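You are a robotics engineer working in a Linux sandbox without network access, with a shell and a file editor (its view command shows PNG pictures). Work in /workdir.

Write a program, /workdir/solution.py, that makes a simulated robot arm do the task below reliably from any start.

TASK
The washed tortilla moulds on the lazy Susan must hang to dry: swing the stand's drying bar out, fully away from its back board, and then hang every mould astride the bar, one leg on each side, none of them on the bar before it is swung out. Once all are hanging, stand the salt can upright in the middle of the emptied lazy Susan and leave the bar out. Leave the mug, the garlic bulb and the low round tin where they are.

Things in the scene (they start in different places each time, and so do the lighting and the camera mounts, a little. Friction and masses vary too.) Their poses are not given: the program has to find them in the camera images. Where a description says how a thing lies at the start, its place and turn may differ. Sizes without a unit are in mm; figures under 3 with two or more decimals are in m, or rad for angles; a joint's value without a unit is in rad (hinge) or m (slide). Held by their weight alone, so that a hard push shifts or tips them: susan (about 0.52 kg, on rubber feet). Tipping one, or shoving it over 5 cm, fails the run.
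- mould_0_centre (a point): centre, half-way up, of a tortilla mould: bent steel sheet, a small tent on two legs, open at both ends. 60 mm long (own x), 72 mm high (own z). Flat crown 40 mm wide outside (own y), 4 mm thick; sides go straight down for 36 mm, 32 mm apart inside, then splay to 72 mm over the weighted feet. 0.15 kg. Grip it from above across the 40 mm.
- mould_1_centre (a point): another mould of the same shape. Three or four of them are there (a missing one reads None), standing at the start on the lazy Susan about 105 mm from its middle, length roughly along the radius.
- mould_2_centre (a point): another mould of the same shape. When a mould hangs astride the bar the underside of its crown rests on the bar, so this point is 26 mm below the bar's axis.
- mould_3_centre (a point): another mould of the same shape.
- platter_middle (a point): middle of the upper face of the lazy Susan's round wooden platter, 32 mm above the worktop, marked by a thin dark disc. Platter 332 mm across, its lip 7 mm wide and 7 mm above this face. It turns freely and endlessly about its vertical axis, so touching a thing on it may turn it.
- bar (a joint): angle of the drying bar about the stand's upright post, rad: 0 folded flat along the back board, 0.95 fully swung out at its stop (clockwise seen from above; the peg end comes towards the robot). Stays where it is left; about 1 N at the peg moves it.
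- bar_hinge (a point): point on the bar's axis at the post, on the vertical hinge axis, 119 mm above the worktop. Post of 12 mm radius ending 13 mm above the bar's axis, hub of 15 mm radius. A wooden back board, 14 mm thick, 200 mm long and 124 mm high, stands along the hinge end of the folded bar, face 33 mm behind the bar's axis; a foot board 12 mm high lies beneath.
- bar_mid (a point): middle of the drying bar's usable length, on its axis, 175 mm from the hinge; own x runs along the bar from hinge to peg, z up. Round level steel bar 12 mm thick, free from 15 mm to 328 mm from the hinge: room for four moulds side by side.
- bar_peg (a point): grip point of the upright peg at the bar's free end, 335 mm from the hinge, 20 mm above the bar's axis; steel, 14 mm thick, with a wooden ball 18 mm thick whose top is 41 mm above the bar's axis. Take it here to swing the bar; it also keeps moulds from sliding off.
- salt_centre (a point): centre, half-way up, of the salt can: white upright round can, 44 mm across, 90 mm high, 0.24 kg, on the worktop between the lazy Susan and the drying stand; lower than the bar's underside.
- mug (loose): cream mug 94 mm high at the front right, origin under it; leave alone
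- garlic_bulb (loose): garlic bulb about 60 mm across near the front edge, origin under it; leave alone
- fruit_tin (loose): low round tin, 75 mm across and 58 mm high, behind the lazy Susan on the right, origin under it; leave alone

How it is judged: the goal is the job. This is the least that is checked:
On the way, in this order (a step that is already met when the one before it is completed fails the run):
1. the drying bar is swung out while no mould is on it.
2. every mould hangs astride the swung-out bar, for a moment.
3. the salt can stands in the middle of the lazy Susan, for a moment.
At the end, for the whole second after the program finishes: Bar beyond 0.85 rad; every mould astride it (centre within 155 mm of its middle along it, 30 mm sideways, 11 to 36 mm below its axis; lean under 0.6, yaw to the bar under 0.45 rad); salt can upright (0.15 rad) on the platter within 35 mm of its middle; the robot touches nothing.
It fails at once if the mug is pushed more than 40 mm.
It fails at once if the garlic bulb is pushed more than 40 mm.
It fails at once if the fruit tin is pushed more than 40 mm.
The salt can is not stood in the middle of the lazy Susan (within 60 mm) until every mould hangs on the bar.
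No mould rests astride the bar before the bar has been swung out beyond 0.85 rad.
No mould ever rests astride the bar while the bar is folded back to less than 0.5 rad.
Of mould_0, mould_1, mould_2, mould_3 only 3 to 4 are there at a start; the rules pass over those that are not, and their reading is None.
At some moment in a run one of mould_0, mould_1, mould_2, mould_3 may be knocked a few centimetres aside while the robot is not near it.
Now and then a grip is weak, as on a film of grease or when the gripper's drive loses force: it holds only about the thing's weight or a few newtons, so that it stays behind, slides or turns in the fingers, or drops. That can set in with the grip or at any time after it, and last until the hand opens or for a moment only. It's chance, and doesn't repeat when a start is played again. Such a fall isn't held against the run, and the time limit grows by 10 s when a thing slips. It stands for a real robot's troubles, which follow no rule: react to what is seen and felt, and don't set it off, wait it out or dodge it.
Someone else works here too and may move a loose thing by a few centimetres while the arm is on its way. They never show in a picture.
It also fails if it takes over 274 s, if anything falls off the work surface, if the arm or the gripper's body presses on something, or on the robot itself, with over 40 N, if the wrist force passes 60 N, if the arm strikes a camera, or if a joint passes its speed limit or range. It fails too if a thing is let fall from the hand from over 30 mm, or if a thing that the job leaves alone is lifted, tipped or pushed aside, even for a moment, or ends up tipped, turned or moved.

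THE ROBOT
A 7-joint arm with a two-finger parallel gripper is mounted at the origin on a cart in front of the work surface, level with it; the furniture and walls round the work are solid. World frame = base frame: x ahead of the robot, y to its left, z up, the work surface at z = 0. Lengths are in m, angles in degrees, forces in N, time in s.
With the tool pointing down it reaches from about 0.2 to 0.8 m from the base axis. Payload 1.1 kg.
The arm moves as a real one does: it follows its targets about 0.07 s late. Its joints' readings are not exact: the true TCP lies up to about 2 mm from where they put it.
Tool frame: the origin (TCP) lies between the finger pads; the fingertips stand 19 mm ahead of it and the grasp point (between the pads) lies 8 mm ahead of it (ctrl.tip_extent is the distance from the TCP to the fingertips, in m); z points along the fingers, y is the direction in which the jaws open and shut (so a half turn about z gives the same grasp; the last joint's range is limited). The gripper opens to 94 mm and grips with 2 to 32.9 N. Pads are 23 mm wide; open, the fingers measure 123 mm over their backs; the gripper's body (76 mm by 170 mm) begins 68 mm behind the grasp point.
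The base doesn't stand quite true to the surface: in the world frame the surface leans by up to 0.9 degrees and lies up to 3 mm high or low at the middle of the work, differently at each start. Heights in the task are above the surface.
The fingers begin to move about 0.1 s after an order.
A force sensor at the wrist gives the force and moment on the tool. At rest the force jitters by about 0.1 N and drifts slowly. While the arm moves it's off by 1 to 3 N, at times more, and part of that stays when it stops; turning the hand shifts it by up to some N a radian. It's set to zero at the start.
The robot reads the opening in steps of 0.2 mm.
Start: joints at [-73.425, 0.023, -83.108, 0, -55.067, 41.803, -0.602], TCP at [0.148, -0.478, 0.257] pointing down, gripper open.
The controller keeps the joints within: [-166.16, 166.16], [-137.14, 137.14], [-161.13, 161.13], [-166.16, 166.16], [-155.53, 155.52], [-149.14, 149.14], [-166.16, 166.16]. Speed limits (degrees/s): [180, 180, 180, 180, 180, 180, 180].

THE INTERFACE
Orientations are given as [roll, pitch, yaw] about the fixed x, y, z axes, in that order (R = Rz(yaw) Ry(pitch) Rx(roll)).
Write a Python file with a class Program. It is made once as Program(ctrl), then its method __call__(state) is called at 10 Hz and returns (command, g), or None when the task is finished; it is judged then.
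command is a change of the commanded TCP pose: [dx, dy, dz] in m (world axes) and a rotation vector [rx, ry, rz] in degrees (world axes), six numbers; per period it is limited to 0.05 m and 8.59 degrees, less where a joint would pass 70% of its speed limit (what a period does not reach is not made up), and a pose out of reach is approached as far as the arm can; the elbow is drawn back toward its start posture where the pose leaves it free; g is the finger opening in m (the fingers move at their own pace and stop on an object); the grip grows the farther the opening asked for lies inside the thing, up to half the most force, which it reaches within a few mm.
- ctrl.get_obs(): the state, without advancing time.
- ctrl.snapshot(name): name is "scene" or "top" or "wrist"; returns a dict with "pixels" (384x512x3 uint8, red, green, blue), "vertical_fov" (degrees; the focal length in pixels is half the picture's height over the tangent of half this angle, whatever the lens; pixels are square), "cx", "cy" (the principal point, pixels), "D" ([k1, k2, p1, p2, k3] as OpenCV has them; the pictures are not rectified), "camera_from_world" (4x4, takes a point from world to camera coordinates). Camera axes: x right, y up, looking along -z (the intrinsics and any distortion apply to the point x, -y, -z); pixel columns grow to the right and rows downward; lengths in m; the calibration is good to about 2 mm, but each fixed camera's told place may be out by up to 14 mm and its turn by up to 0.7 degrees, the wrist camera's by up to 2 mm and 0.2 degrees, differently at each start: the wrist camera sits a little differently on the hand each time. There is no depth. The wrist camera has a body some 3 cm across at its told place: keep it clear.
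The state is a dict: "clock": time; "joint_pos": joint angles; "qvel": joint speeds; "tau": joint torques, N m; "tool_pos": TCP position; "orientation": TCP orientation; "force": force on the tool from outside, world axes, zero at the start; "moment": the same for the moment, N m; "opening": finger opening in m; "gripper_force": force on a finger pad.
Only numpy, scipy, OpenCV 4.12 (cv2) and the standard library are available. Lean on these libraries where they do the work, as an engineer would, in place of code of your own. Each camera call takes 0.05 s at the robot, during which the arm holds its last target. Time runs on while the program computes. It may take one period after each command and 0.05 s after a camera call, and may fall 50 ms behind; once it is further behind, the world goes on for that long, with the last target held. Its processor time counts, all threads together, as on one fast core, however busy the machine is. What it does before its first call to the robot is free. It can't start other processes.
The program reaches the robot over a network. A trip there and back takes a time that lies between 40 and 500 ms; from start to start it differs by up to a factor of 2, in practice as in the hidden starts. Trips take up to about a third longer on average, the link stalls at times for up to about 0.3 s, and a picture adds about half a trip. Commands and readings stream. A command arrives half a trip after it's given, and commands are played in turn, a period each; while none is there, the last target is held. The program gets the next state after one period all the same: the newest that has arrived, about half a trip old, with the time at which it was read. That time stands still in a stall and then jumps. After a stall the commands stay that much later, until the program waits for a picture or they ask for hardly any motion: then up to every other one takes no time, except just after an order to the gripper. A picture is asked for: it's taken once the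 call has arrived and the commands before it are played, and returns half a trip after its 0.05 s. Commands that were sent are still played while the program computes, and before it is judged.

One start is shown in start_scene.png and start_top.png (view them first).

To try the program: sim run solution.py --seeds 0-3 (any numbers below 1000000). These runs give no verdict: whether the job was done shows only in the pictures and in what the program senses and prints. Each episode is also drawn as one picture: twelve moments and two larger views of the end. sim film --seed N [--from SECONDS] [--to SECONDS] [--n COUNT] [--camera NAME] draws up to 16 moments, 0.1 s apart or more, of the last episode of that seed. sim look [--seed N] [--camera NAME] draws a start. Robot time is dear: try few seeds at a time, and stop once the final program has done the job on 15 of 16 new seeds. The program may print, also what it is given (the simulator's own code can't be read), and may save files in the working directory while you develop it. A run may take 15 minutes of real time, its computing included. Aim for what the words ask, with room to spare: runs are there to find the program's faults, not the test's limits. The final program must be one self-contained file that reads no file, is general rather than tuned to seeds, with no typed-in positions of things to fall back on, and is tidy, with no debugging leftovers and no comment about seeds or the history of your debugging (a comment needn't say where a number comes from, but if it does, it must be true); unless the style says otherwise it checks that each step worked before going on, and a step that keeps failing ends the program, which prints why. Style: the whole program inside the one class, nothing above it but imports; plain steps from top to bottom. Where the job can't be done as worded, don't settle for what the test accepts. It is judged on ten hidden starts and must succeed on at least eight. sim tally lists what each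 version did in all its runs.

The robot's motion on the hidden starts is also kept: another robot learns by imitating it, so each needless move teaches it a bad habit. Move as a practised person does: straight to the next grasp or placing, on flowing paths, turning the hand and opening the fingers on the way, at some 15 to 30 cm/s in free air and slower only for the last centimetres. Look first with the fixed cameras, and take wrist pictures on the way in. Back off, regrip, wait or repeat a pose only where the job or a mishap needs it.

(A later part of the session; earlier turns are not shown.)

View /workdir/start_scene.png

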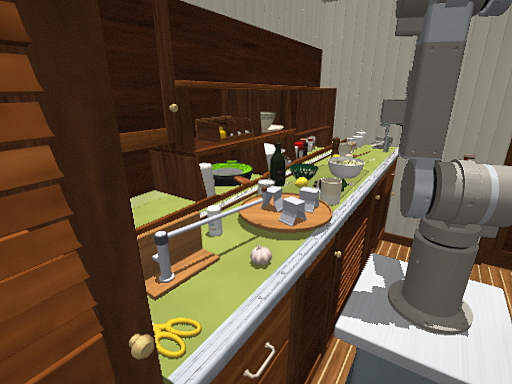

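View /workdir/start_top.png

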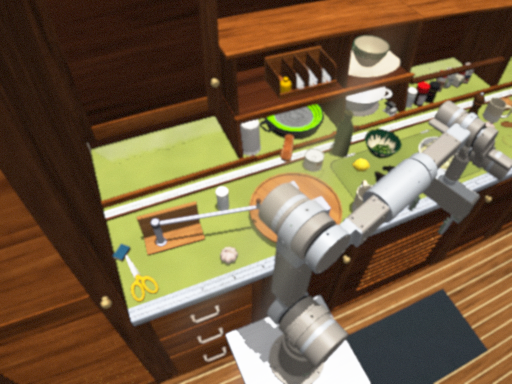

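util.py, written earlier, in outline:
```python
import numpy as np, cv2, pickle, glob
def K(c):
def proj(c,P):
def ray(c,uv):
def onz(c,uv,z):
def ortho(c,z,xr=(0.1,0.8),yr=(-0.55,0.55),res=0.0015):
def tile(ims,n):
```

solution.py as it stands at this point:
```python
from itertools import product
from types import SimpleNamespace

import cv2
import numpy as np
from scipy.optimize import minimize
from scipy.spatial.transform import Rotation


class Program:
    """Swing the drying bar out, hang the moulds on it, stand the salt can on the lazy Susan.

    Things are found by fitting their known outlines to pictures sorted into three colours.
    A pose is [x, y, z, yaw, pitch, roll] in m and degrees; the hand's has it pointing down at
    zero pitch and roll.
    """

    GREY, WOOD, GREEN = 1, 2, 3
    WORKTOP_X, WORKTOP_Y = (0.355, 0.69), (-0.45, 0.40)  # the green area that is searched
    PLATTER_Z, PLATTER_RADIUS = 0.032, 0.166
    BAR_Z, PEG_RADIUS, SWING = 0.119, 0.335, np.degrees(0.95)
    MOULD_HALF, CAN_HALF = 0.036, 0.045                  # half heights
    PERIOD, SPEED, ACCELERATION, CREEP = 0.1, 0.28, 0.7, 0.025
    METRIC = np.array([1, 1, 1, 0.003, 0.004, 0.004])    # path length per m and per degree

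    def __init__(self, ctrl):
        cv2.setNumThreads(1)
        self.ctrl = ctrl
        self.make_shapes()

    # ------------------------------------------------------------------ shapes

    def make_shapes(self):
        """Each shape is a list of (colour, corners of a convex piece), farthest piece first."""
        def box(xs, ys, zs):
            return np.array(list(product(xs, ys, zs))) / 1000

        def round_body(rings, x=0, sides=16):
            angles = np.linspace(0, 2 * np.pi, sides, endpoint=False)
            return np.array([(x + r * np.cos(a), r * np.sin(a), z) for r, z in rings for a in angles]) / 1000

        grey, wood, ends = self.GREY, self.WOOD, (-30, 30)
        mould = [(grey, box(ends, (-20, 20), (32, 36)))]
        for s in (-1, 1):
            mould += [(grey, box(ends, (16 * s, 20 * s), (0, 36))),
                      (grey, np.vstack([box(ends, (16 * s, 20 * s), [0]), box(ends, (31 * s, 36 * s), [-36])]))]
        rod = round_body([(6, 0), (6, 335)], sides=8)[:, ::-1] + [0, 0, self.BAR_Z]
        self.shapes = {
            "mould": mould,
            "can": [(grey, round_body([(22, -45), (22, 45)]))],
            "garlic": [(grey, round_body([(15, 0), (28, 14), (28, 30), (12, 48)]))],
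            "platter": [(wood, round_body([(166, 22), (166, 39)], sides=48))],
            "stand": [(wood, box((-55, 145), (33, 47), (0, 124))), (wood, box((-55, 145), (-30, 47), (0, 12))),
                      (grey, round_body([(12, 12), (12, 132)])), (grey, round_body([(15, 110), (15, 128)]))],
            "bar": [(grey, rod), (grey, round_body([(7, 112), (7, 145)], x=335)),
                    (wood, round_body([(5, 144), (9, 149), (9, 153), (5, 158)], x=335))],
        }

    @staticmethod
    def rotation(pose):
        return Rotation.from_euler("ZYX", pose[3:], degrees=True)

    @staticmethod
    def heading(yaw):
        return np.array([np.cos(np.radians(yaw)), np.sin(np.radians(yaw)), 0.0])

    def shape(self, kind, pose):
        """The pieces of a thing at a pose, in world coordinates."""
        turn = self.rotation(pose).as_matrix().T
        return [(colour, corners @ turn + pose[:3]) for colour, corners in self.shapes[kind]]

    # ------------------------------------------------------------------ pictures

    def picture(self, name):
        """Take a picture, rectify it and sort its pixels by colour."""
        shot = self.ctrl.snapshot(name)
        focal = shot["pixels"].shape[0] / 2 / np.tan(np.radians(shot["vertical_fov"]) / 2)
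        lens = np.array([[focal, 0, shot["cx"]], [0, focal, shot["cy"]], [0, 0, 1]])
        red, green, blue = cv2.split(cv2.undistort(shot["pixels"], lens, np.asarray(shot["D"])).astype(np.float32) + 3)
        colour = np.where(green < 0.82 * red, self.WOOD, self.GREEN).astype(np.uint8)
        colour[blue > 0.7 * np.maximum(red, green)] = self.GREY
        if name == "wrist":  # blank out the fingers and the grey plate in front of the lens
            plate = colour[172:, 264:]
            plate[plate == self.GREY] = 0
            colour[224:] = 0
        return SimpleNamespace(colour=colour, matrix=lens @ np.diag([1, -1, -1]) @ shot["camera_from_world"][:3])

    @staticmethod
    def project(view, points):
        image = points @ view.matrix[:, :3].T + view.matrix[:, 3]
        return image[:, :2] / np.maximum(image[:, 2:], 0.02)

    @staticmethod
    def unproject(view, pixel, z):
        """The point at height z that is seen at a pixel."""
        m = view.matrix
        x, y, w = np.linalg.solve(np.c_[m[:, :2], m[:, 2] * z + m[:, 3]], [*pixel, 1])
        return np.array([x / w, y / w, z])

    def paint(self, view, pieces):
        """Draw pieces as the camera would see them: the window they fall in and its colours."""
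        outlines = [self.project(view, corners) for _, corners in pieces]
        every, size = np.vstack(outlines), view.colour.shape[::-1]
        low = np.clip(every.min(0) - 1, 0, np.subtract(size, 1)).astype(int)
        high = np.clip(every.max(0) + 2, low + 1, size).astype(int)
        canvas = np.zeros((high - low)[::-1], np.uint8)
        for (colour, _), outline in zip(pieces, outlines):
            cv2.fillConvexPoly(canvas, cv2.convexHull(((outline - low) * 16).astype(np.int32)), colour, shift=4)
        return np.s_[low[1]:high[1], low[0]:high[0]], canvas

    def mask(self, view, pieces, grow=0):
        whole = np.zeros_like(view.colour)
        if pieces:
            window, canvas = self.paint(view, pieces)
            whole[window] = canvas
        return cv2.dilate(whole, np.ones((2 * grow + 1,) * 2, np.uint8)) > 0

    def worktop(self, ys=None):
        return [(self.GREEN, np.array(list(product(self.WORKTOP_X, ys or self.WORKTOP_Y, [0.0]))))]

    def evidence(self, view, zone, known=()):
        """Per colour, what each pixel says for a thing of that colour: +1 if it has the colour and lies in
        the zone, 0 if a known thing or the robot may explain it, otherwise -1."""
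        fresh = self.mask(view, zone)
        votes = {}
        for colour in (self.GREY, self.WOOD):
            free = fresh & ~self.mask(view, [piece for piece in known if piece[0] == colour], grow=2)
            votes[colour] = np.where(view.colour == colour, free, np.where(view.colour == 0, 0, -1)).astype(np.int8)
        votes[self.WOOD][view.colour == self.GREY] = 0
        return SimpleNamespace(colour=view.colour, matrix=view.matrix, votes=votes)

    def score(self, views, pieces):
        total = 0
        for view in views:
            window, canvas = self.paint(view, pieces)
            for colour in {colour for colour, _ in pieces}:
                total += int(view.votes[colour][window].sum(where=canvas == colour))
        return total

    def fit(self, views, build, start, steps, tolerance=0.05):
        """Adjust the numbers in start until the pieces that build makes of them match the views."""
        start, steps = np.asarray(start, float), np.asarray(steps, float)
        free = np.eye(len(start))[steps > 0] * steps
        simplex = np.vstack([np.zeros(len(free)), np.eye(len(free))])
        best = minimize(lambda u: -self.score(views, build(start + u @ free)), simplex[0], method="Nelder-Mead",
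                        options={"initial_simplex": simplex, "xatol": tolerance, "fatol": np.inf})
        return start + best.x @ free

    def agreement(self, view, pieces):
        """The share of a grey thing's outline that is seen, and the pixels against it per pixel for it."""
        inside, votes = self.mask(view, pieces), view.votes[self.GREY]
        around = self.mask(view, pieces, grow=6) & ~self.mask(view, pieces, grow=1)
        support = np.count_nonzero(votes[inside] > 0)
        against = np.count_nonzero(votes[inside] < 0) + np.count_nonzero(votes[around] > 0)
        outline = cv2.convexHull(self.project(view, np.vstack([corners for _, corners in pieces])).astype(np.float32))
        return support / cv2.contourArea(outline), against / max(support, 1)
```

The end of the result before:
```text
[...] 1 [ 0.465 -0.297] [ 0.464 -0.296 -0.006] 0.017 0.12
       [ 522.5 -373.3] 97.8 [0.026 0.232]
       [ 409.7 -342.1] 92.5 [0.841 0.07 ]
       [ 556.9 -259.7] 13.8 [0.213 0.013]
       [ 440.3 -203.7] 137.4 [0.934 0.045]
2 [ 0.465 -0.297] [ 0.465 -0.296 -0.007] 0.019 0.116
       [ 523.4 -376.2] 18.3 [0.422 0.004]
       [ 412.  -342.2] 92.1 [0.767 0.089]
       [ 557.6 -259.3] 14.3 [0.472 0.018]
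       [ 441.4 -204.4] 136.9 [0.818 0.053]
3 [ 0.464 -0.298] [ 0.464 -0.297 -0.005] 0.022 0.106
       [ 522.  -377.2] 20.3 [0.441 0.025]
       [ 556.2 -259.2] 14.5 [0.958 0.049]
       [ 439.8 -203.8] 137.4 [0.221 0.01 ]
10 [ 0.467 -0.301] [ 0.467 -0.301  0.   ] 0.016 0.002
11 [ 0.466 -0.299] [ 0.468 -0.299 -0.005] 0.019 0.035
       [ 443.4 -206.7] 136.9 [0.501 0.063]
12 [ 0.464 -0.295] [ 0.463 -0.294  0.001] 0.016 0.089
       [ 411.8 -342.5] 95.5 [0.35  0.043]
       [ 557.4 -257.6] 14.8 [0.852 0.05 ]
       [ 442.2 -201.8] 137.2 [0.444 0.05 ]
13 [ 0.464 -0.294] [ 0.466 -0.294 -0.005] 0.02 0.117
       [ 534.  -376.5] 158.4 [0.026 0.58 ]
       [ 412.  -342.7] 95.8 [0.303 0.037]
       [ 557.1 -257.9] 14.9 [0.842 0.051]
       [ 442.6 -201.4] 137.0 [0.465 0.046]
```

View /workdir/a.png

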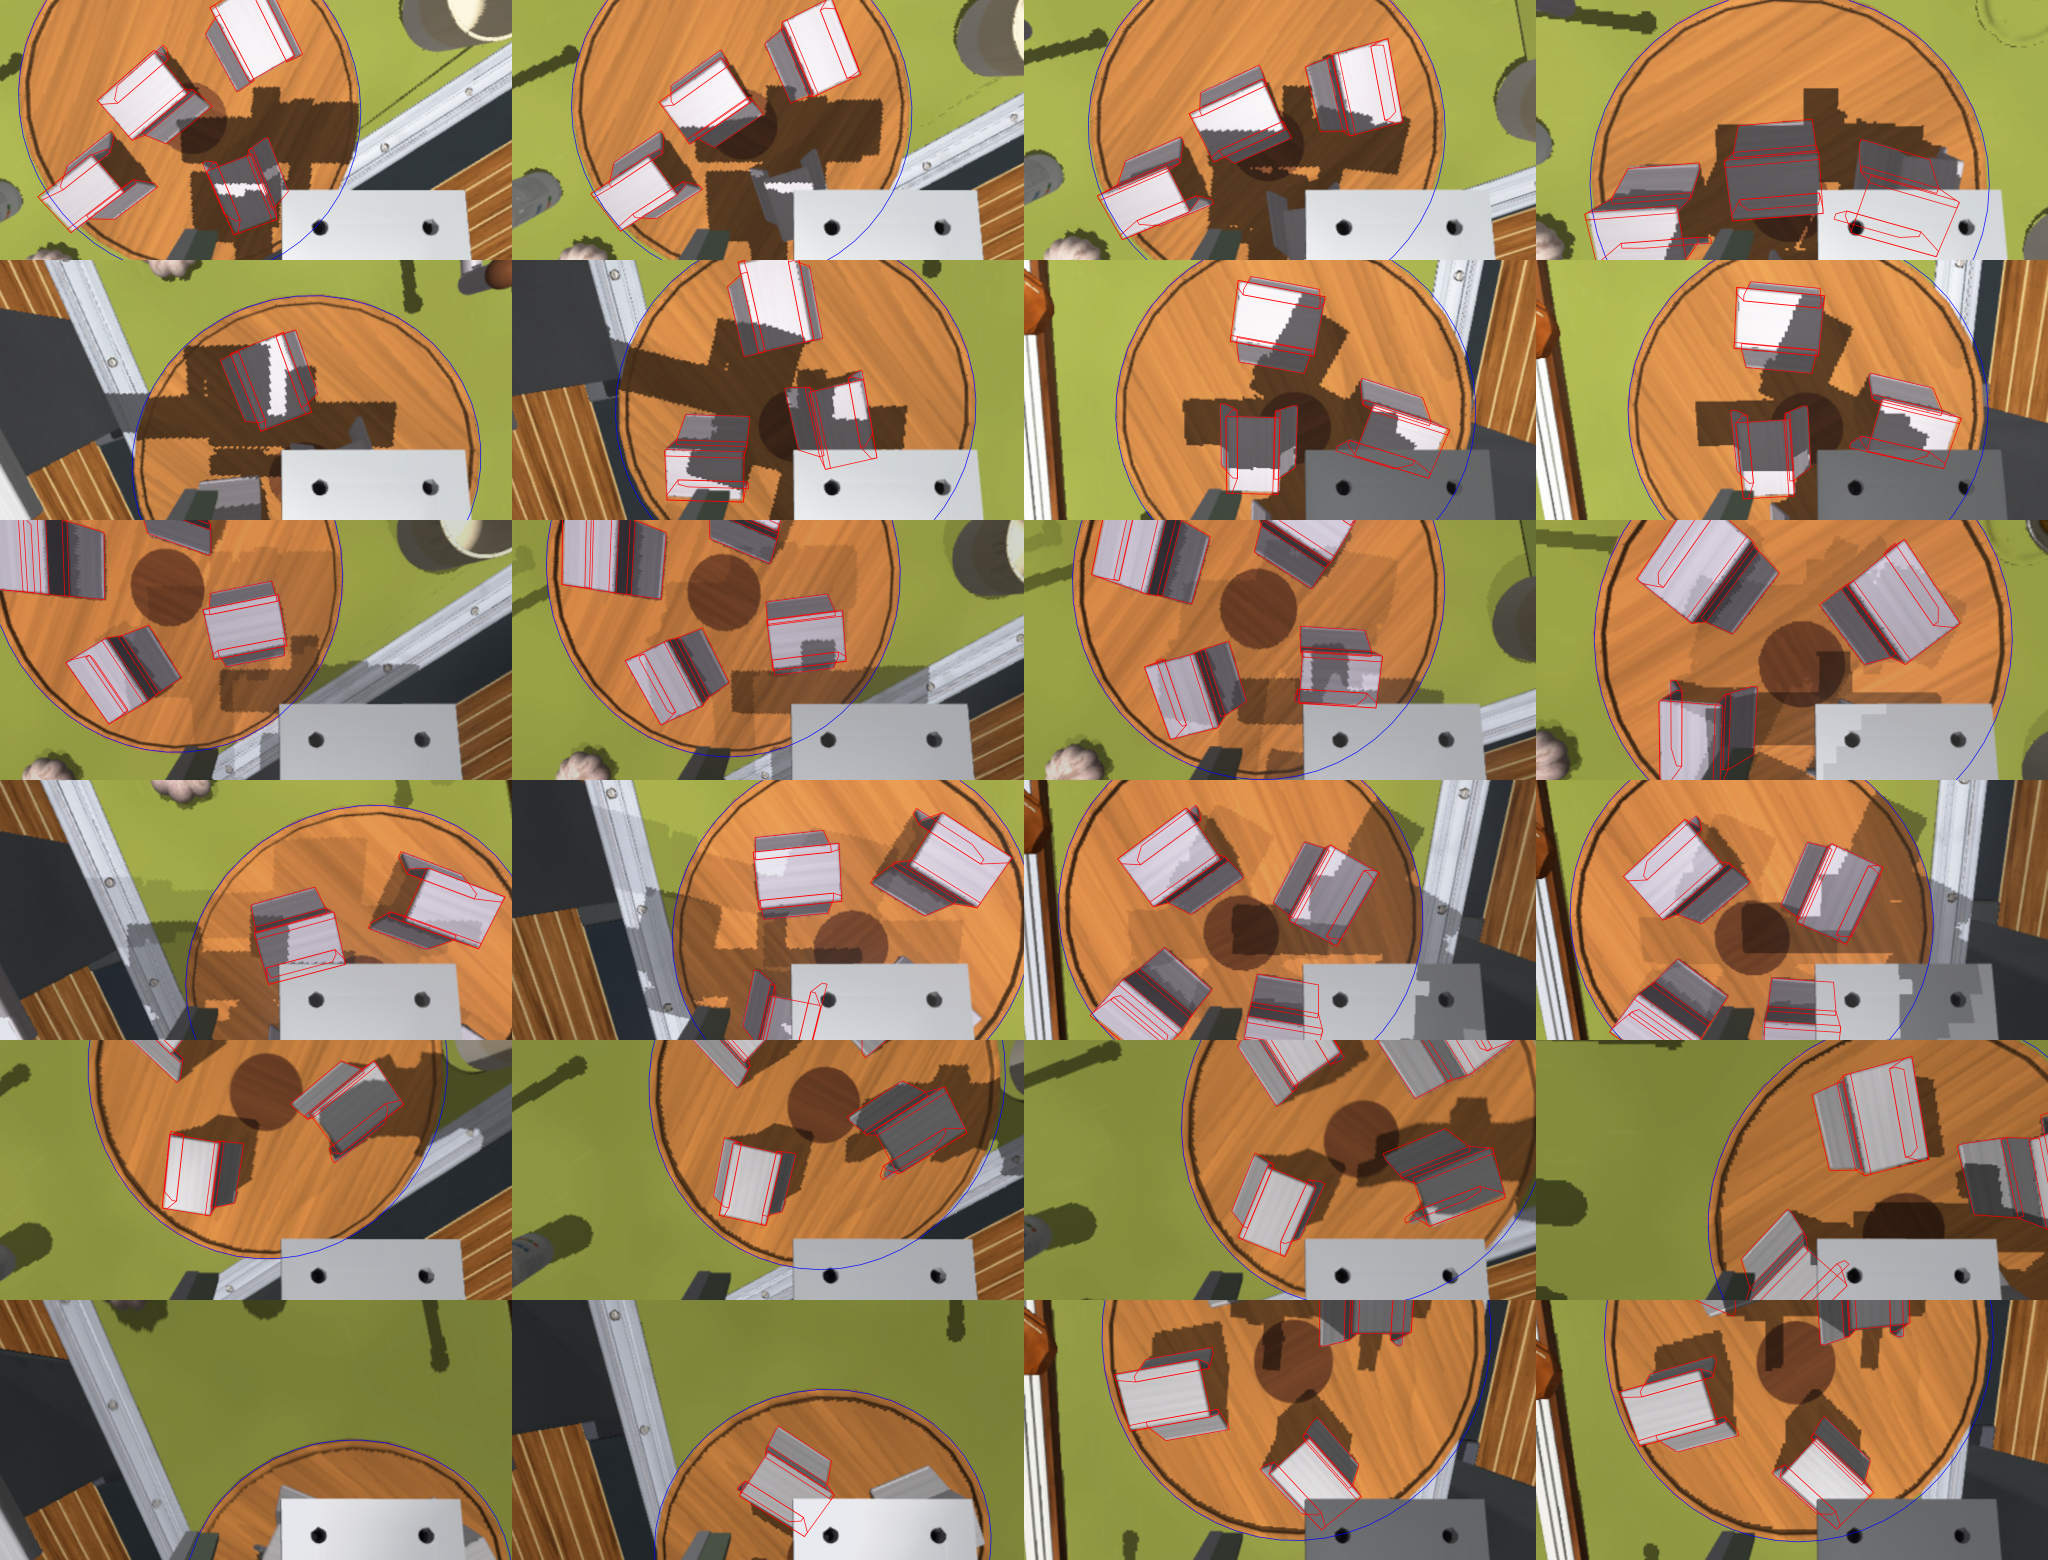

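```bash
cd /workdir; cat > solution.py <<'E'
from itertools import product
from types import SimpleNamespace

import cv2
import numpy as np
from scipy.optimize import minimize
from scipy.spatial.transform import Rotation


class Program:
    """Swing the drying bar out, hang the moulds on it, stand the salt can on the lazy Susan.

    Things are found by fitting their known outlines to pictures sorted into three colours.
    A pose is [x, y, z, yaw, pitch, roll] in m and degrees; the hand's has it pointing down at
    zero pitch and roll. The steps are generators that yield one command per period.
    """

    GREY, WOOD, GREEN = 1, 2, 3
    WORKTOP_X, WORKTOP_Y = (0.355, 0.69), (-0.45, 0.40)  # the green area that is searched
    PLATTER_Z, PLATTER_RADIUS = 0.032, 0.166
    BAR_Z, PEG_RADIUS, SWING = 0.119, 0.335, np.degrees(0.95)
    MOULD_HALF, CAN_HALF = 0.036, 0.045                  # half heights
    MOULD_GRIP, CAN_GRIP = 0.027, 0.036                  # TCP above the centre of what it holds
    PERIOD, SPEED, ACCELERATION, CREEP = 0.1, 0.28, 0.7, 0.025
    METRIC = np.array([1, 1, 1, 0.003, 0.004, 0.004])    # path length per m and per degree

    def __init__(self, ctrl):
        cv2.setNumThreads(1)
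        self.ctrl = ctrl
        self.make_shapes()
        self.steps = self.job()

    def __call__(self, state):
        self.state = state
        try:
            return next(self.steps, None)
        except RuntimeError as reason:
            print("Stopped:", reason)
            return None

    # ------------------------------------------------------------------ the job

    def job(self):
        self.pose = np.r_[self.state["tool_pos"], self.state["orientation"][2] % 360, 0, 0]
        self.speed, self.opening = 0.0, self.state["opening"]
        self.moulds, self.hung = [], []
        self.survey()
        yield from self.fly_over_platter()
        yield from self.swing_bar()
        while self.moulds:
            yield from self.hang_mould()
        yield from self.place_can()

    def survey(self):
        """Find the platter, the stand, the garlic and the can with the top camera."""
        view = self.picture("top")
        self.platter = self.search(self.evidence(view, self.worktop()), "platter", self.WORKTOP_Y, step=0.05)
        edge = self.platter[1] + self.PLATTER_RADIUS
        left = self.evidence(view, self.worktop(), self.shape("platter", self.platter))
        self.stand = self.search(left, "stand", (edge + 0.15, self.WORKTOP_Y[1]), yaw=270)
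        self.bar = max((self.stand - [0, 0, 0, angle, 0, 0] for angle in np.arange(0, self.SWING)),
                       key=lambda pose: self.score([left], self.shape("bar", pose)))
        known = self.shape("stand", self.stand) + self.shape("bar", self.bar)
        zone = self.worktop((edge - 0.03, self.stand[1]))
        self.garlic = self.search(self.evidence(view, zone, known), "garlic", (edge, self.stand[1]), xs=(0.36, 0.46))
        known += self.shape("garlic", self.garlic)
        self.can = self.search(self.evidence(view, zone, known), "can", (edge - 0.03, self.stand[1]), z=self.CAN_HALF)

    def fly_over_platter(self):
        """On the way to the peg, measure the platter and the moulds with the wrist camera."""
        yield from self.move([self.above(self.platter, 160, 0.29, back=0.06)], end_speed=0.15)
        view = self.picture("wrist")
        self.platter = self.refit([self.evidence(view, self.worktop())], "platter", self.platter, [0.01, 0.01, 0.004, 0])
        self.find_moulds(view)

    def swing_bar(self):
        self.opening = 0.055
        yield from self.move([self.above(self.on_bar(self.PEG_RADIUS - 0.02), 205, 0.25, back=0.05)], end_speed=0.1)
        view = self.picture("wrist")
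        self.measure_stand(view)
        stop = self.stand[3] - self.SWING
        grip = self.peg_pose(self.bar[3])
        yield from self.move([grip + [0, 0, 0.06, 0, 0, 0], grip])
        yield from self.close(0.016)
        arc = [self.peg_pose(angle) for angle in np.linspace(self.bar[3], stop + 2, 12)[1:]]
        yield from self.move(arc, end_speed=self.CREEP, top_speed=0.22)
        yield from self.touch(self.peg_pose(stop - 3), 4.0)
        reach = self.state["tool_pos"] - self.bar[:3]
        self.bar[3] = np.degrees(np.arctan2(reach[1], reach[0])) % 360
        self.log("swung", self.stand[3] - self.bar[3], np.hypot(*reach[:2]))
        yield from self.release(0.045)

    def hang_mould(self):
        mould = max(self.moulds, key=lambda pose: pose[1])
        yaw = self.hand_yaw(mould[3])
        yield from self.move([self.raised(0.215), self.above(mould, yaw, 0.195, back=0.035)], end_speed=0.1, opening=0.068)
        self.find_moulds(self.picture("wrist"))
        index = np.argmin([np.linalg.norm((other - mould)[:2]) for other in self.moulds])
        mould = self.moulds.pop(index)
        grip = self.above(mould, self.hand_yaw(mould[3], yaw), mould[2] + self.MOULD_GRIP)
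        yield from self.move([grip + [0, 0, 0.06, 0, 0, 0], grip])
        yield from self.close(0.03)
        first = max(0.058, (self.bar[1] - 0.29) / -self.heading(self.bar[3])[1])
        along = first + 0.068 * len(self.hung)
        hover = self.above(self.on_bar(along), self.bar[3], 0.235)
        near = hover + np.r_[self.heading(self.bar[3] + 90) * 0.055, 0, 0, 0]
        yield from self.move([self.raised(0.225), near], end_speed=0.12)
        self.measure_bar(self.picture("wrist"))
        seat = self.above(self.on_bar(along), self.bar[3], self.BAR_Z + self.platter[2] - 0.026 + self.MOULD_GRIP)
        yield from self.move([seat + [0, 0, 0.11, 0, 0, 0], seat + [0, 0, 0.009, 0, 0, 0]], end_speed=self.CREEP, bend=0.035)
        yield from self.touch(seat - [0, 0, 0.012, 0, 0, 0], 4.0)
        self.log("seated", self.state["tool_pos"][2] - seat[2])
        self.hung.append(seat - [0, 0, self.MOULD_GRIP, 0, 0, 0])
        yield from self.release(0.06)

    def place_can(self):
        yaw = self.bar[3] - 90 if self.bar_frame(self.can)[1] < 0.12 else self.bar[3] - 20
        yield from self.move([self.raised(0.215), self.above(self.can, yaw, 0.2, back=0.035)], end_speed=0.1, opening=0.072)
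        view = self.picture("wrist")
        votes = self.evidence(view, self.worktop(), self.fixtures() + self.all_moulds())
        self.can = self.refit([votes], "can", self.can, [0.015, 0.015, 0, 0])
        self.log("can", self.can, self.agreement(votes, self.shape("can", self.can)))
        grip = self.above(self.can, yaw, self.CAN_HALF + self.platter[2] + self.CAN_GRIP)
        yield from self.move([grip + [0, 0, 0.06, 0, 0, 0], grip])
        yield from self.close(0.034)
        seat = self.above(self.platter, yaw, grip[2] + self.PLATTER_Z)
        yield from self.move([self.raised(0.165), seat + [0, 0, 0.045, 0, 0, 0], seat + [0, 0, 0.007, 0, 0, 0]],
                             end_speed=self.CREEP, bend=0.03)
        yield from self.touch(seat - [0, 0, 0.012, 0, 0, 0], 5.0)
        self.log("stood", self.state["tool_pos"][2] - seat[2])
        yield from self.release(0.072)
        yield from self.move([self.above(self.platter, yaw, 0.22, back=0.0)])
        self.picture("wrist"), self.picture("top"), self.picture("scene")

    def log(self, *what):
        print(round(self.state["clock"], 1), *[np.round(w, 4) if not isinstance(w, str) else w for w in what])

    # ------------------------------------------------------------------ places

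    def on_bar(self, along):
        return self.bar[:3] + along * self.heading(self.bar[3])

    def bar_frame(self, pose):
        """How far along the bar a thing is, and how far to the platter's side of it."""
        return self.rotation(self.bar).inv().apply(pose[:3] - self.bar[:3])[:2]

    def above(self, point, yaw, z, back=0.0):
        """The hand at height z over a point, drawn back so that the wrist camera sees the point."""
        return np.r_[(point[:3] + back * self.heading(yaw))[:2], z, yaw, 0, 0]

    def raised(self, z):
        return np.r_[self.pose[:2], max(z, self.pose[2]), self.pose[3:]]

    def peg_pose(self, direction):
        """The hand on the peg when the bar points in a direction; it turns half as far as the bar."""
        peg = self.bar[:3] + self.PEG_RADIUS * self.heading(direction)
        return self.above(peg, (direction + self.stand[3] - self.SWING) / 2, self.platter[2] + 0.154)

    @staticmethod
    def hand_yaw(yaw, near=185):
        return near + (yaw - near + 90) % 180 - 90

    # ------------------------------------------------------------------ motion

    def command(self, pose):
        turn = self.rotation(pose) * self.rotation(self.pose).inv()
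        change = np.r_[pose[:3] - self.pose[:3], turn.as_rotvec(degrees=True)]
        self.pose = np.array(pose)
        return change, self.opening

    def move(self, poses, end_speed=0.0, top_speed=SPEED, bend=0.05, opening=None):
        """Flow through poses, rounding the corners and braking gently into the last one."""
        corners = np.array([self.pose, *poses]) * self.METRIC
        corners = corners[np.r_[True, np.linalg.norm(np.diff(corners, axis=0), axis=1) > 1e-5]]
        if len(corners) < 2:
            return
        path, t = [corners[:1]], np.linspace(0, 1, 12)[:, None]
        for before, corner, after in zip(corners, corners[1:], corners[2:]):
            entry, leave = (corner + (end - corner) * min(0.49, bend / np.linalg.norm(end - corner))
                            for end in (before, after))
            path.append((1 - t) ** 2 * entry + 2 * t * (1 - t) * corner + t ** 2 * leave)
        path = np.vstack(path + [corners[-1:]])
        lengths = np.r_[0, np.cumsum(np.linalg.norm(np.diff(path, axis=0), axis=1))]
        way, ds = np.linspace(0, lengths[-1], 200, retstep=True)
        path = np.column_stack([np.interp(way, lengths, column) for column in path.T])
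        curvature = np.linalg.norm(np.gradient(np.gradient(path, ds, axis=0), ds, axis=0), axis=1)
        squared = np.minimum(top_speed ** 2, 2 * self.ACCELERATION / np.maximum(curvature, 1e-6))
        squared = np.minimum(squared, end_speed ** 2 + self.ACCELERATION * (way[-1] - way))
        squared[0] = min(squared[0], self.speed ** 2)
        reachable = squared[None] + 2 * self.ACCELERATION * np.abs(way[:, None] - way)
        speed = np.sqrt(reachable.min(axis=1))
        times = np.r_[0, np.cumsum(2 * ds / (speed[1:] + speed[:-1]))]
        self.opening = opening or self.opening
        for time in np.linspace(0, times[-1], max(1, round(times[-1] / self.PERIOD)) + 1)[1:]:
            self.speed = np.interp(time, times, speed)
            yield self.command(np.array([np.interp(time, times, column) for column in path.T]) / self.METRIC)

    def touch(self, limit, force):
        """Creep towards limit until something pushes back, then take the pressure off."""
        direction = (limit - self.pose)[:3] / np.linalg.norm((limit - self.pose)[:3])
        rest = self.state["force"].copy()
        self.speed = 0.0
        for _ in range(40):
            if (rest - self.state["force"]) @ direction > force:
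                lead = (self.pose[:3] - self.state["tool_pos"]) @ direction
                yield self.command(self.pose - np.r_[lead * direction, 0, 0, 0])
                return True
            left = np.linalg.norm((limit - self.pose)[:3])
            yield self.command(self.pose + (limit - self.pose) * min(1, self.CREEP * self.PERIOD / max(left, 1e-6)))
        return False

    def close(self, opening):
        self.opening = opening
        for _ in range(6):
            yield self.command(self.pose)

    def release(self, opening):
        self.opening = opening
        for _ in range(3):
            yield self.command(self.pose)

    # ------------------------------------------------------------------ measuring

    def fixtures(self):
        return self.shape("garlic", self.garlic) + self.shape("stand", self.stand) + self.shape("bar", self.bar)

    def all_moulds(self):
        return [piece for pose in self.moulds + self.hung for piece in self.shape("mould", pose)]

    def measure_stand(self, view):
        known = self.shape("platter", self.platter) + self.all_moulds()
        votes = self.evidence(view, self.worktop(), known)

        def poses(numbers):
            x, y, direction, yaw = numbers
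            hinge = np.r_[x, y, self.platter[2]] - self.PEG_RADIUS * self.heading(direction)
            return np.r_[hinge, yaw, 0, 0], np.r_[hinge, direction, 0, 0]

        def build(numbers):
            stand, bar = poses(numbers)
            return self.shape("stand", stand) + self.shape("bar", bar)

        start = np.r_[self.on_bar(self.PEG_RADIUS)[:2], self.bar[3], self.stand[3]]
        best = max((start + [dx, 0, 0, 0] for dx in np.arange(-0.03, 0.031, 0.005)),
                   key=lambda numbers: self.score([votes], build(numbers)))
        best = self.fit([votes], build, best, [0.004, 0.01, 1.5, 0])
        best = self.fit([votes], build, best, [0.002, 0.004, 0.5, 1.0])
        self.log("stand", best, best - start, self.platter[:3])
        shift = np.r_[(best - start)[:2], 0, 0, 0, 0]
        self.stand, self.bar = poses(best)
        self.can, self.garlic = self.can + shift, self.garlic + shift

    def measure_bar(self, view):
        pass

    def find_moulds(self, view):
        """Update the list of moulds that stand on the platter from a picture of it."""
        face = self.shape("platter", self.platter)
        zone = face + self.shape("platter", self.platter + [0, 0, 0.05, 0, 0, 0])
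        z = self.platter[2] + self.PLATTER_Z + self.MOULD_HALF
        found, known = [], self.fixtures()
        for _ in range(5):
            unexplained = self.evidence(view, face, known).votes[self.GREY] > 0
            _, radius, _, pixel = cv2.minMaxLoc(cv2.distanceTransform(unexplained.astype(np.uint8), cv2.DIST_L2, 3))
            if radius < 10:
                break
            votes, place = self.evidence(view, zone, known), self.unproject(view, pixel, z)
            tries = [self.refit([votes], "mould", np.r_[place, yaw, 0, 0], [0.01, 0.01, 0, 20], 0.15)
                     for yaw in (0, 45, 90, 135)]
            pose = max(tries, key=lambda pose: self.score([votes], self.shape("mould", pose)))
            pose = self.refit([votes], "mould", pose, [0.004, 0.004, 0, 6])
            seen, misfit = self.agreement(votes, self.shape("mould", pose))
            self.log("  mould", pose[:4], seen, misfit)
            known += self.shape("mould", pose)
            if seen > 0.12 and misfit < 0.2:
                found.append(pose)
        self.moulds = found + [old for old in self.moulds if all(np.linalg.norm((old - new)[:2]) > 0.05 for new in found)]

    # ------------------------------------------------------------------ shapes

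    def make_shapes(self):
        """Each shape is a list of (colour, corners of a convex piece), farthest piece first."""
        def box(xs, ys, zs):
            return np.array(list(product(xs, ys, zs))) / 1000

        def round_body(rings, x=0, sides=16):
            angles = np.linspace(0, 2 * np.pi, sides, endpoint=False)
            return np.array([(x + r * np.cos(a), r * np.sin(a), z) for r, z in rings for a in angles]) / 1000

        grey, wood, ends = self.GREY, self.WOOD, (-30, 30)
        mould = [(grey, box(ends, (-20, 20), (32, 36)))]
        for s in (-1, 1):
            mould += [(grey, box(ends, (16 * s, 20 * s), (0, 36))),
                      (grey, np.vstack([box(ends, (16 * s, 20 * s), [0]), box(ends, (31 * s, 36 * s), [-36])]))]
        rod = round_body([(6, 0), (6, 335)], sides=8)[:, ::-1] + [0, 0, self.BAR_Z]
        self.shapes = {
            "mould": mould,
            "can": [(grey, round_body([(22, -45), (22, 45)]))],
            "garlic": [(grey, round_body([(15, 0), (28, 14), (28, 30), (12, 48)]))],
            "platter": [(wood, round_body([(165, 22), (165, 39)], sides=48))],
            "stand": [(wood, box((-55, 145), (33, 47), (0, 124))), (wood, box((-55, 145), (-30, 47), (0, 12))),
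                      (grey, round_body([(12, 12), (12, 132)])), (grey, round_body([(15, 110), (15, 128)]))],
            "bar": [(grey, rod), (grey, round_body([(7, 112), (7, 145)], x=335)),
                    (wood, round_body([(5, 144), (9, 149), (9, 153), (5, 158)], x=335))],
        }

    @staticmethod
    def rotation(pose):
        return Rotation.from_euler("ZYX", pose[3:], degrees=True)

    @staticmethod
    def heading(yaw):
        return np.array([np.cos(np.radians(yaw)), np.sin(np.radians(yaw)), 0.0])

    def shape(self, kind, pose):
        """The pieces of a thing at a pose, in world coordinates."""
        turn = self.rotation(pose).as_matrix().T
        return [(colour, corners @ turn + pose[:3]) for colour, corners in self.shapes[kind]]

    def worktop(self, ys=WORKTOP_Y):
        return [(self.GREEN, np.array(list(product(self.WORKTOP_X, ys, [0.0]))))]

    # ------------------------------------------------------------------ pictures

    def picture(self, name):
        """Take a picture, rectify it and sort its pixels by colour; 0 marks the robot."""
        shot = self.ctrl.snapshot(name)
        focal = shot["pixels"].shape[0] / 2 / np.tan(np.radians(shot["vertical_fov"]) / 2)
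        lens = np.array([[focal, 0, shot["cx"]], [0, focal, shot["cy"]], [0, 0, 1]])
        red, green, blue = cv2.split(cv2.undistort(shot["pixels"], lens, np.asarray(shot["D"])).astype(np.float32) + 3)
        colour = np.where(green < 0.82 * red, self.WOOD, self.GREEN).astype(np.uint8)
        grey = blue > 0.7 * np.maximum(red, green)
        colour[grey] = self.GREY
        if name == "wrist":  # the fingers, and the grey plate in front of the lens
            colour[224:] = 0
            colour[172:, 264:][grey[172:, 264:]] = 0
        if name == "top":    # the arm is the only broad grey thing
            disc = cv2.getStructuringElement(cv2.MORPH_ELLIPSE, (33, 33))
            arm = cv2.dilate(cv2.morphologyEx(grey.astype(np.uint8), cv2.MORPH_OPEN, disc), np.ones((9, 9), np.uint8))
            colour[grey & (arm > 0)] = 0
        return SimpleNamespace(colour=colour, matrix=lens @ np.diag([1, -1, -1]) @ shot["camera_from_world"][:3])

    @staticmethod
    def project(view, points):
        image = points @ view.matrix[:, :3].T + view.matrix[:, 3]
        return image[:, :2] / np.maximum(image[:, 2:], 0.02)

    @staticmethod
    def unproject(view, pixel, z):
        """The point at height z that is seen at a pixel."""
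        m = view.matrix
        x, y, w = np.linalg.solve(np.c_[m[:, :2], m[:, 2] * z + m[:, 3]], [*pixel, 1])
        return np.array([x / w, y / w, z])

    def paint(self, view, pieces):
        """Draw pieces as the camera would see them: the window they fall in and its colours."""
        outlines = [self.project(view, corners) for _, corners in pieces]
        every, size = np.vstack(outlines), view.colour.shape[::-1]
        low = np.clip(every.min(0) - 1, 0, np.subtract(size, 1)).astype(int)
        high = np.clip(every.max(0) + 2, low + 1, size).astype(int)
        canvas = np.zeros((high - low)[::-1], np.uint8)
        for (colour, _), outline in zip(pieces, outlines):
            cv2.fillConvexPoly(canvas, cv2.convexHull(((outline - low) * 16).astype(np.int32)), colour, shift=4)
        return np.s_[low[1]:high[1], low[0]:high[0]], canvas

    def mask(self, view, pieces, grow=0):
        whole = np.zeros_like(view.colour)
        if pieces:
            window, canvas = self.paint(view, pieces)
            whole[window] = canvas
        return cv2.dilate(whole, np.ones((2 * grow + 1,) * 2, np.uint8)) > 0

    def evidence(self, view, zone, known=()):
        """Per colour, each pixel's vote for a thing of that colour: +1 if it has the colour and lies in
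        the zone, 0 if something known may explain it, otherwise -1."""
        fresh, votes = self.mask(view, zone), {}
        for colour in (self.GREY, self.WOOD):
            free = fresh & ~self.mask(view, [piece for piece in known if piece[0] == colour], grow=2)
            match = view.colour == colour
            votes[colour] = (match & free).astype(np.int8) - (~match & (view.colour > self.GREY))
        return SimpleNamespace(colour=view.colour, matrix=view.matrix, votes=votes)

    def score(self, views, pieces):
        total = 0
        for view in views:
            window, canvas = self.paint(view, pieces)
            for colour in {colour for colour, _ in pieces}:
                total += int(view.votes[colour][window].sum(where=canvas == colour))
        return total

    def fit(self, views, build, start, steps, tolerance=0.05):
        """Adjust the numbers in start until the pieces that build makes of them match the views."""
        free = np.eye(len(steps), len(start))[np.nonzero(steps)] * np.compress(steps, steps)[:, None]
        simplex = np.vstack([np.zeros(len(free)), np.eye(len(free))])
        best = minimize(lambda u: -self.score(views, build(start + u @ free)), simplex[0], method="Nelder-Mead",
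                        options={"initial_simplex": simplex, "xatol": tolerance, "fatol": np.inf})
        return start + best.x @ free

    def refit(self, views, kind, pose, steps, tolerance=0.05):
        return self.fit(views, lambda pose: self.shape(kind, pose), pose, steps, tolerance)

    def search(self, view, kind, ys, xs=WORKTOP_X, z=0.0, yaw=0.0, step=0.02):
        """The best pose of a thing over a stretch of the worktop."""
        grid = (np.array([x, y, z, yaw, 0, 0]) for x in np.arange(*xs, step) for y in np.arange(*ys, step))
        pose = max(grid, key=lambda pose: self.score([view], self.shape(kind, pose)))
        return self.refit([view], kind, pose, [step / 2, step / 2, 0, 3 if yaw else 0])

    def agreement(self, view, pieces):
        """The share of a grey thing's outline that is seen, and the pixels against it per pixel for it."""
        inside, votes = self.mask(view, pieces), view.votes[self.GREY]
        around = self.mask(view, pieces, grow=6) & ~self.mask(view, pieces, grow=1)
        support = np.count_nonzero(votes[inside] > 0)
        against = np.count_nonzero(votes[inside] < 0) + np.count_nonzero(votes[around] > 0)
        outline = cv2.convexHull(self.project(view, np.vstack([corners for _, corners in pieces])).astype(np.float32))
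        return support / cv2.contourArea(outline), against / max(support, 1)
E
cat > wrap.txt <<'E'


import pickle, time as _time, traceback
np.set_printoptions(suppress=True, precision=4, linewidth=200)
_Base = Program
class _Tap:
    def __init__(s, c, owner): s.c = c; s.o = owner; s.tip_extent = c.tip_extent
    def get_obs(s): return s.c.get_obs()
    def snapshot(s, n):
        d = s.c.snapshot(n)
        s.o._pics.append(dict(d, name=n, clock=s.o.state['clock'], step=len(s.o._log)))
        return d
class Program(_Base):
    def __init__(s, ctrl):
        s._pics = []; s._log = []
        super().__init__(_Tap(ctrl, s))
    def _model(s):
        return {k: pickle.loads(pickle.dumps(getattr(s, k))) for k in ('platter','stand','bar','can','garlic','moulds','hung') if hasattr(s, k)}
    def __call__(s, st):
        n = len(s._pics); t = _time.process_time()
        try: r = super().__call__(st)
        except Exception:
            print(traceback.format_exc()); r = None
        for p in s._pics[n:]: p['model'] = s._model()
        s._log.append((st, s.pose.copy(), s.opening, _time.process_time() - t))
        if r is None:
            f = 'data/r_%d.pkl' % int(_time.time() * 1000)
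            pickle.dump((s._pics, s._log), open(f, 'wb')); print('LOG', f)
        return r
E
cat > go.sh <<'E'
#!/bin/bash
# go.sh seeds [extra wrapper]
cat solution.py wrap.txt $2 > dev.py
sim run dev.py --seeds $1 > out.txt 2>&1
python3 - <<'P'
import re,os
seed=None
for l in open('out.txt'):
    m=re.match(r'seed (\d+):',l)
    if m: seed=m.group(1)
    m=re.search(r'LOG (\S+)',l)
    if m: os.replace(m.group(1),'data/run_%s.pkl'%seed)
    elif 'printed:' not in l: print(l,end='')
P
E
chmod +x go.sh
cat > show.py <<'E'
from util import *
import sys, solution
P=solution.Program(None)
def draw(shot):
    im=cv2.undistort(shot['pixels'],K(shot),shot['D'])[:,:,::-1].copy()
    M=K(shot)@np.diag([1,-1,-1])@shot['camera_from_world'][:3]
    from types import SimpleNamespace as S
    v=S(matrix=M); m=shot.get('model',{})
    pcs=[]
    for k in ('platter','stand','bar','can','garlic'):
        if m.get(k) is not None: pcs+=P.shape(k,m[k])
    for q in m.get('moulds',[])+m.get('hung',[]): pcs+=P.shape('mould',q)
    for col,p in pcs:
        cv2.polylines(im,[cv2.convexHull((P.project(v,p)*16).astype(np.int32))],True,(0,0,255) if col==1 else (255,0,0),1,cv2.LINE_AA,4)
    cv2.putText(im,'%.1f'%shot['clock'],(4,378),0,.7,(0,255,255),2)
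    return im
if __name__=='__main__':
    pics,log=pickle.load(open('data/run_%s.pkl'%sys.argv[1],'rb'))
    t0,t1=(float(sys.argv[2]),float(sys.argv[3])) if len(sys.argv)>2 else (0,1e9)
    cv2.imwrite('a.png',tile([draw(p) for p in pics if t0<=p['clock']<=t1],4))
E
cat > tr.py <<'E'
import pickle,sys,numpy as np
np.set_printoptions(suppress=True,precision=1,linewidth=200)
pics,log=pickle.load(open('data/run_%s.pkl'%sys.argv[1],'rb'))
for st,p,g,cpu in log:
    if float(sys.argv[2])<=st['clock']<=float(sys.argv[3]):
        print('%.2f'%st['clock'],'cmd',p[:3]*1000,p[3:],'err',(st['tool_pos']-p[:3])*1000,'F',st['force'],'g %.0f %.1f %.1fN'%(g*1000,st['opening']*1000,st['gripper_force']),'cpu %.2f'%cpu if cpu>.02 else '')
E
./go.sh 1 && python3 show.py 1
```

View /workdir/a.png

```text
seed 1: ran (37.68 s, 0.06 s of it while the program computed)
  peaks (forces smoothed over 0.04 s; joint_speed as a share of its limit): {'wrist_N': 24.48, 'joint_speed': 0.42}; upsets: ['mould_1 knocked at 35.9 s']
    2.0   mould [  0.4555  -0.276    0.0694 179.2267] 0.9525 0.0576
    2.0   mould [  0.4563  -0.1528   0.0694 134.1929] 0.9409 0.0381
    3.1 stand [  0.5955  -0.0396 266.5265 270.7541] [ 0.016  -0.0145  0.8784 -0.894 ] [ 0.5002 -0.1998  0.0014]
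    7.7 swung 54.0074 0.332
    9.8   mould [ 0.4573 -0.2776  0.0694 -1.9936] 0.4594 0.0085
    9.8   mould [  0.4577  -0.1527   0.0694 134.0818] 0.8999 0.028
    15.7 seated -0.0014
    18.7   mould [ 0.4548 -0.2772  0.0694 -1.9489] 0.7434 0.0211
    18.7   mould [  0.587   -0.2135   0.0694 162.3415] 0.0241 0.0
    24.8 seated -0.0005
    27.1 can [ 0.4036 -0.0016  0.045   0.      0.      0.    ] [0.8996 0.1527]
    34.7 stood -0.0115
seed 1 drawn, picture: /workdir/pics/film_16_1.png
1 run
```

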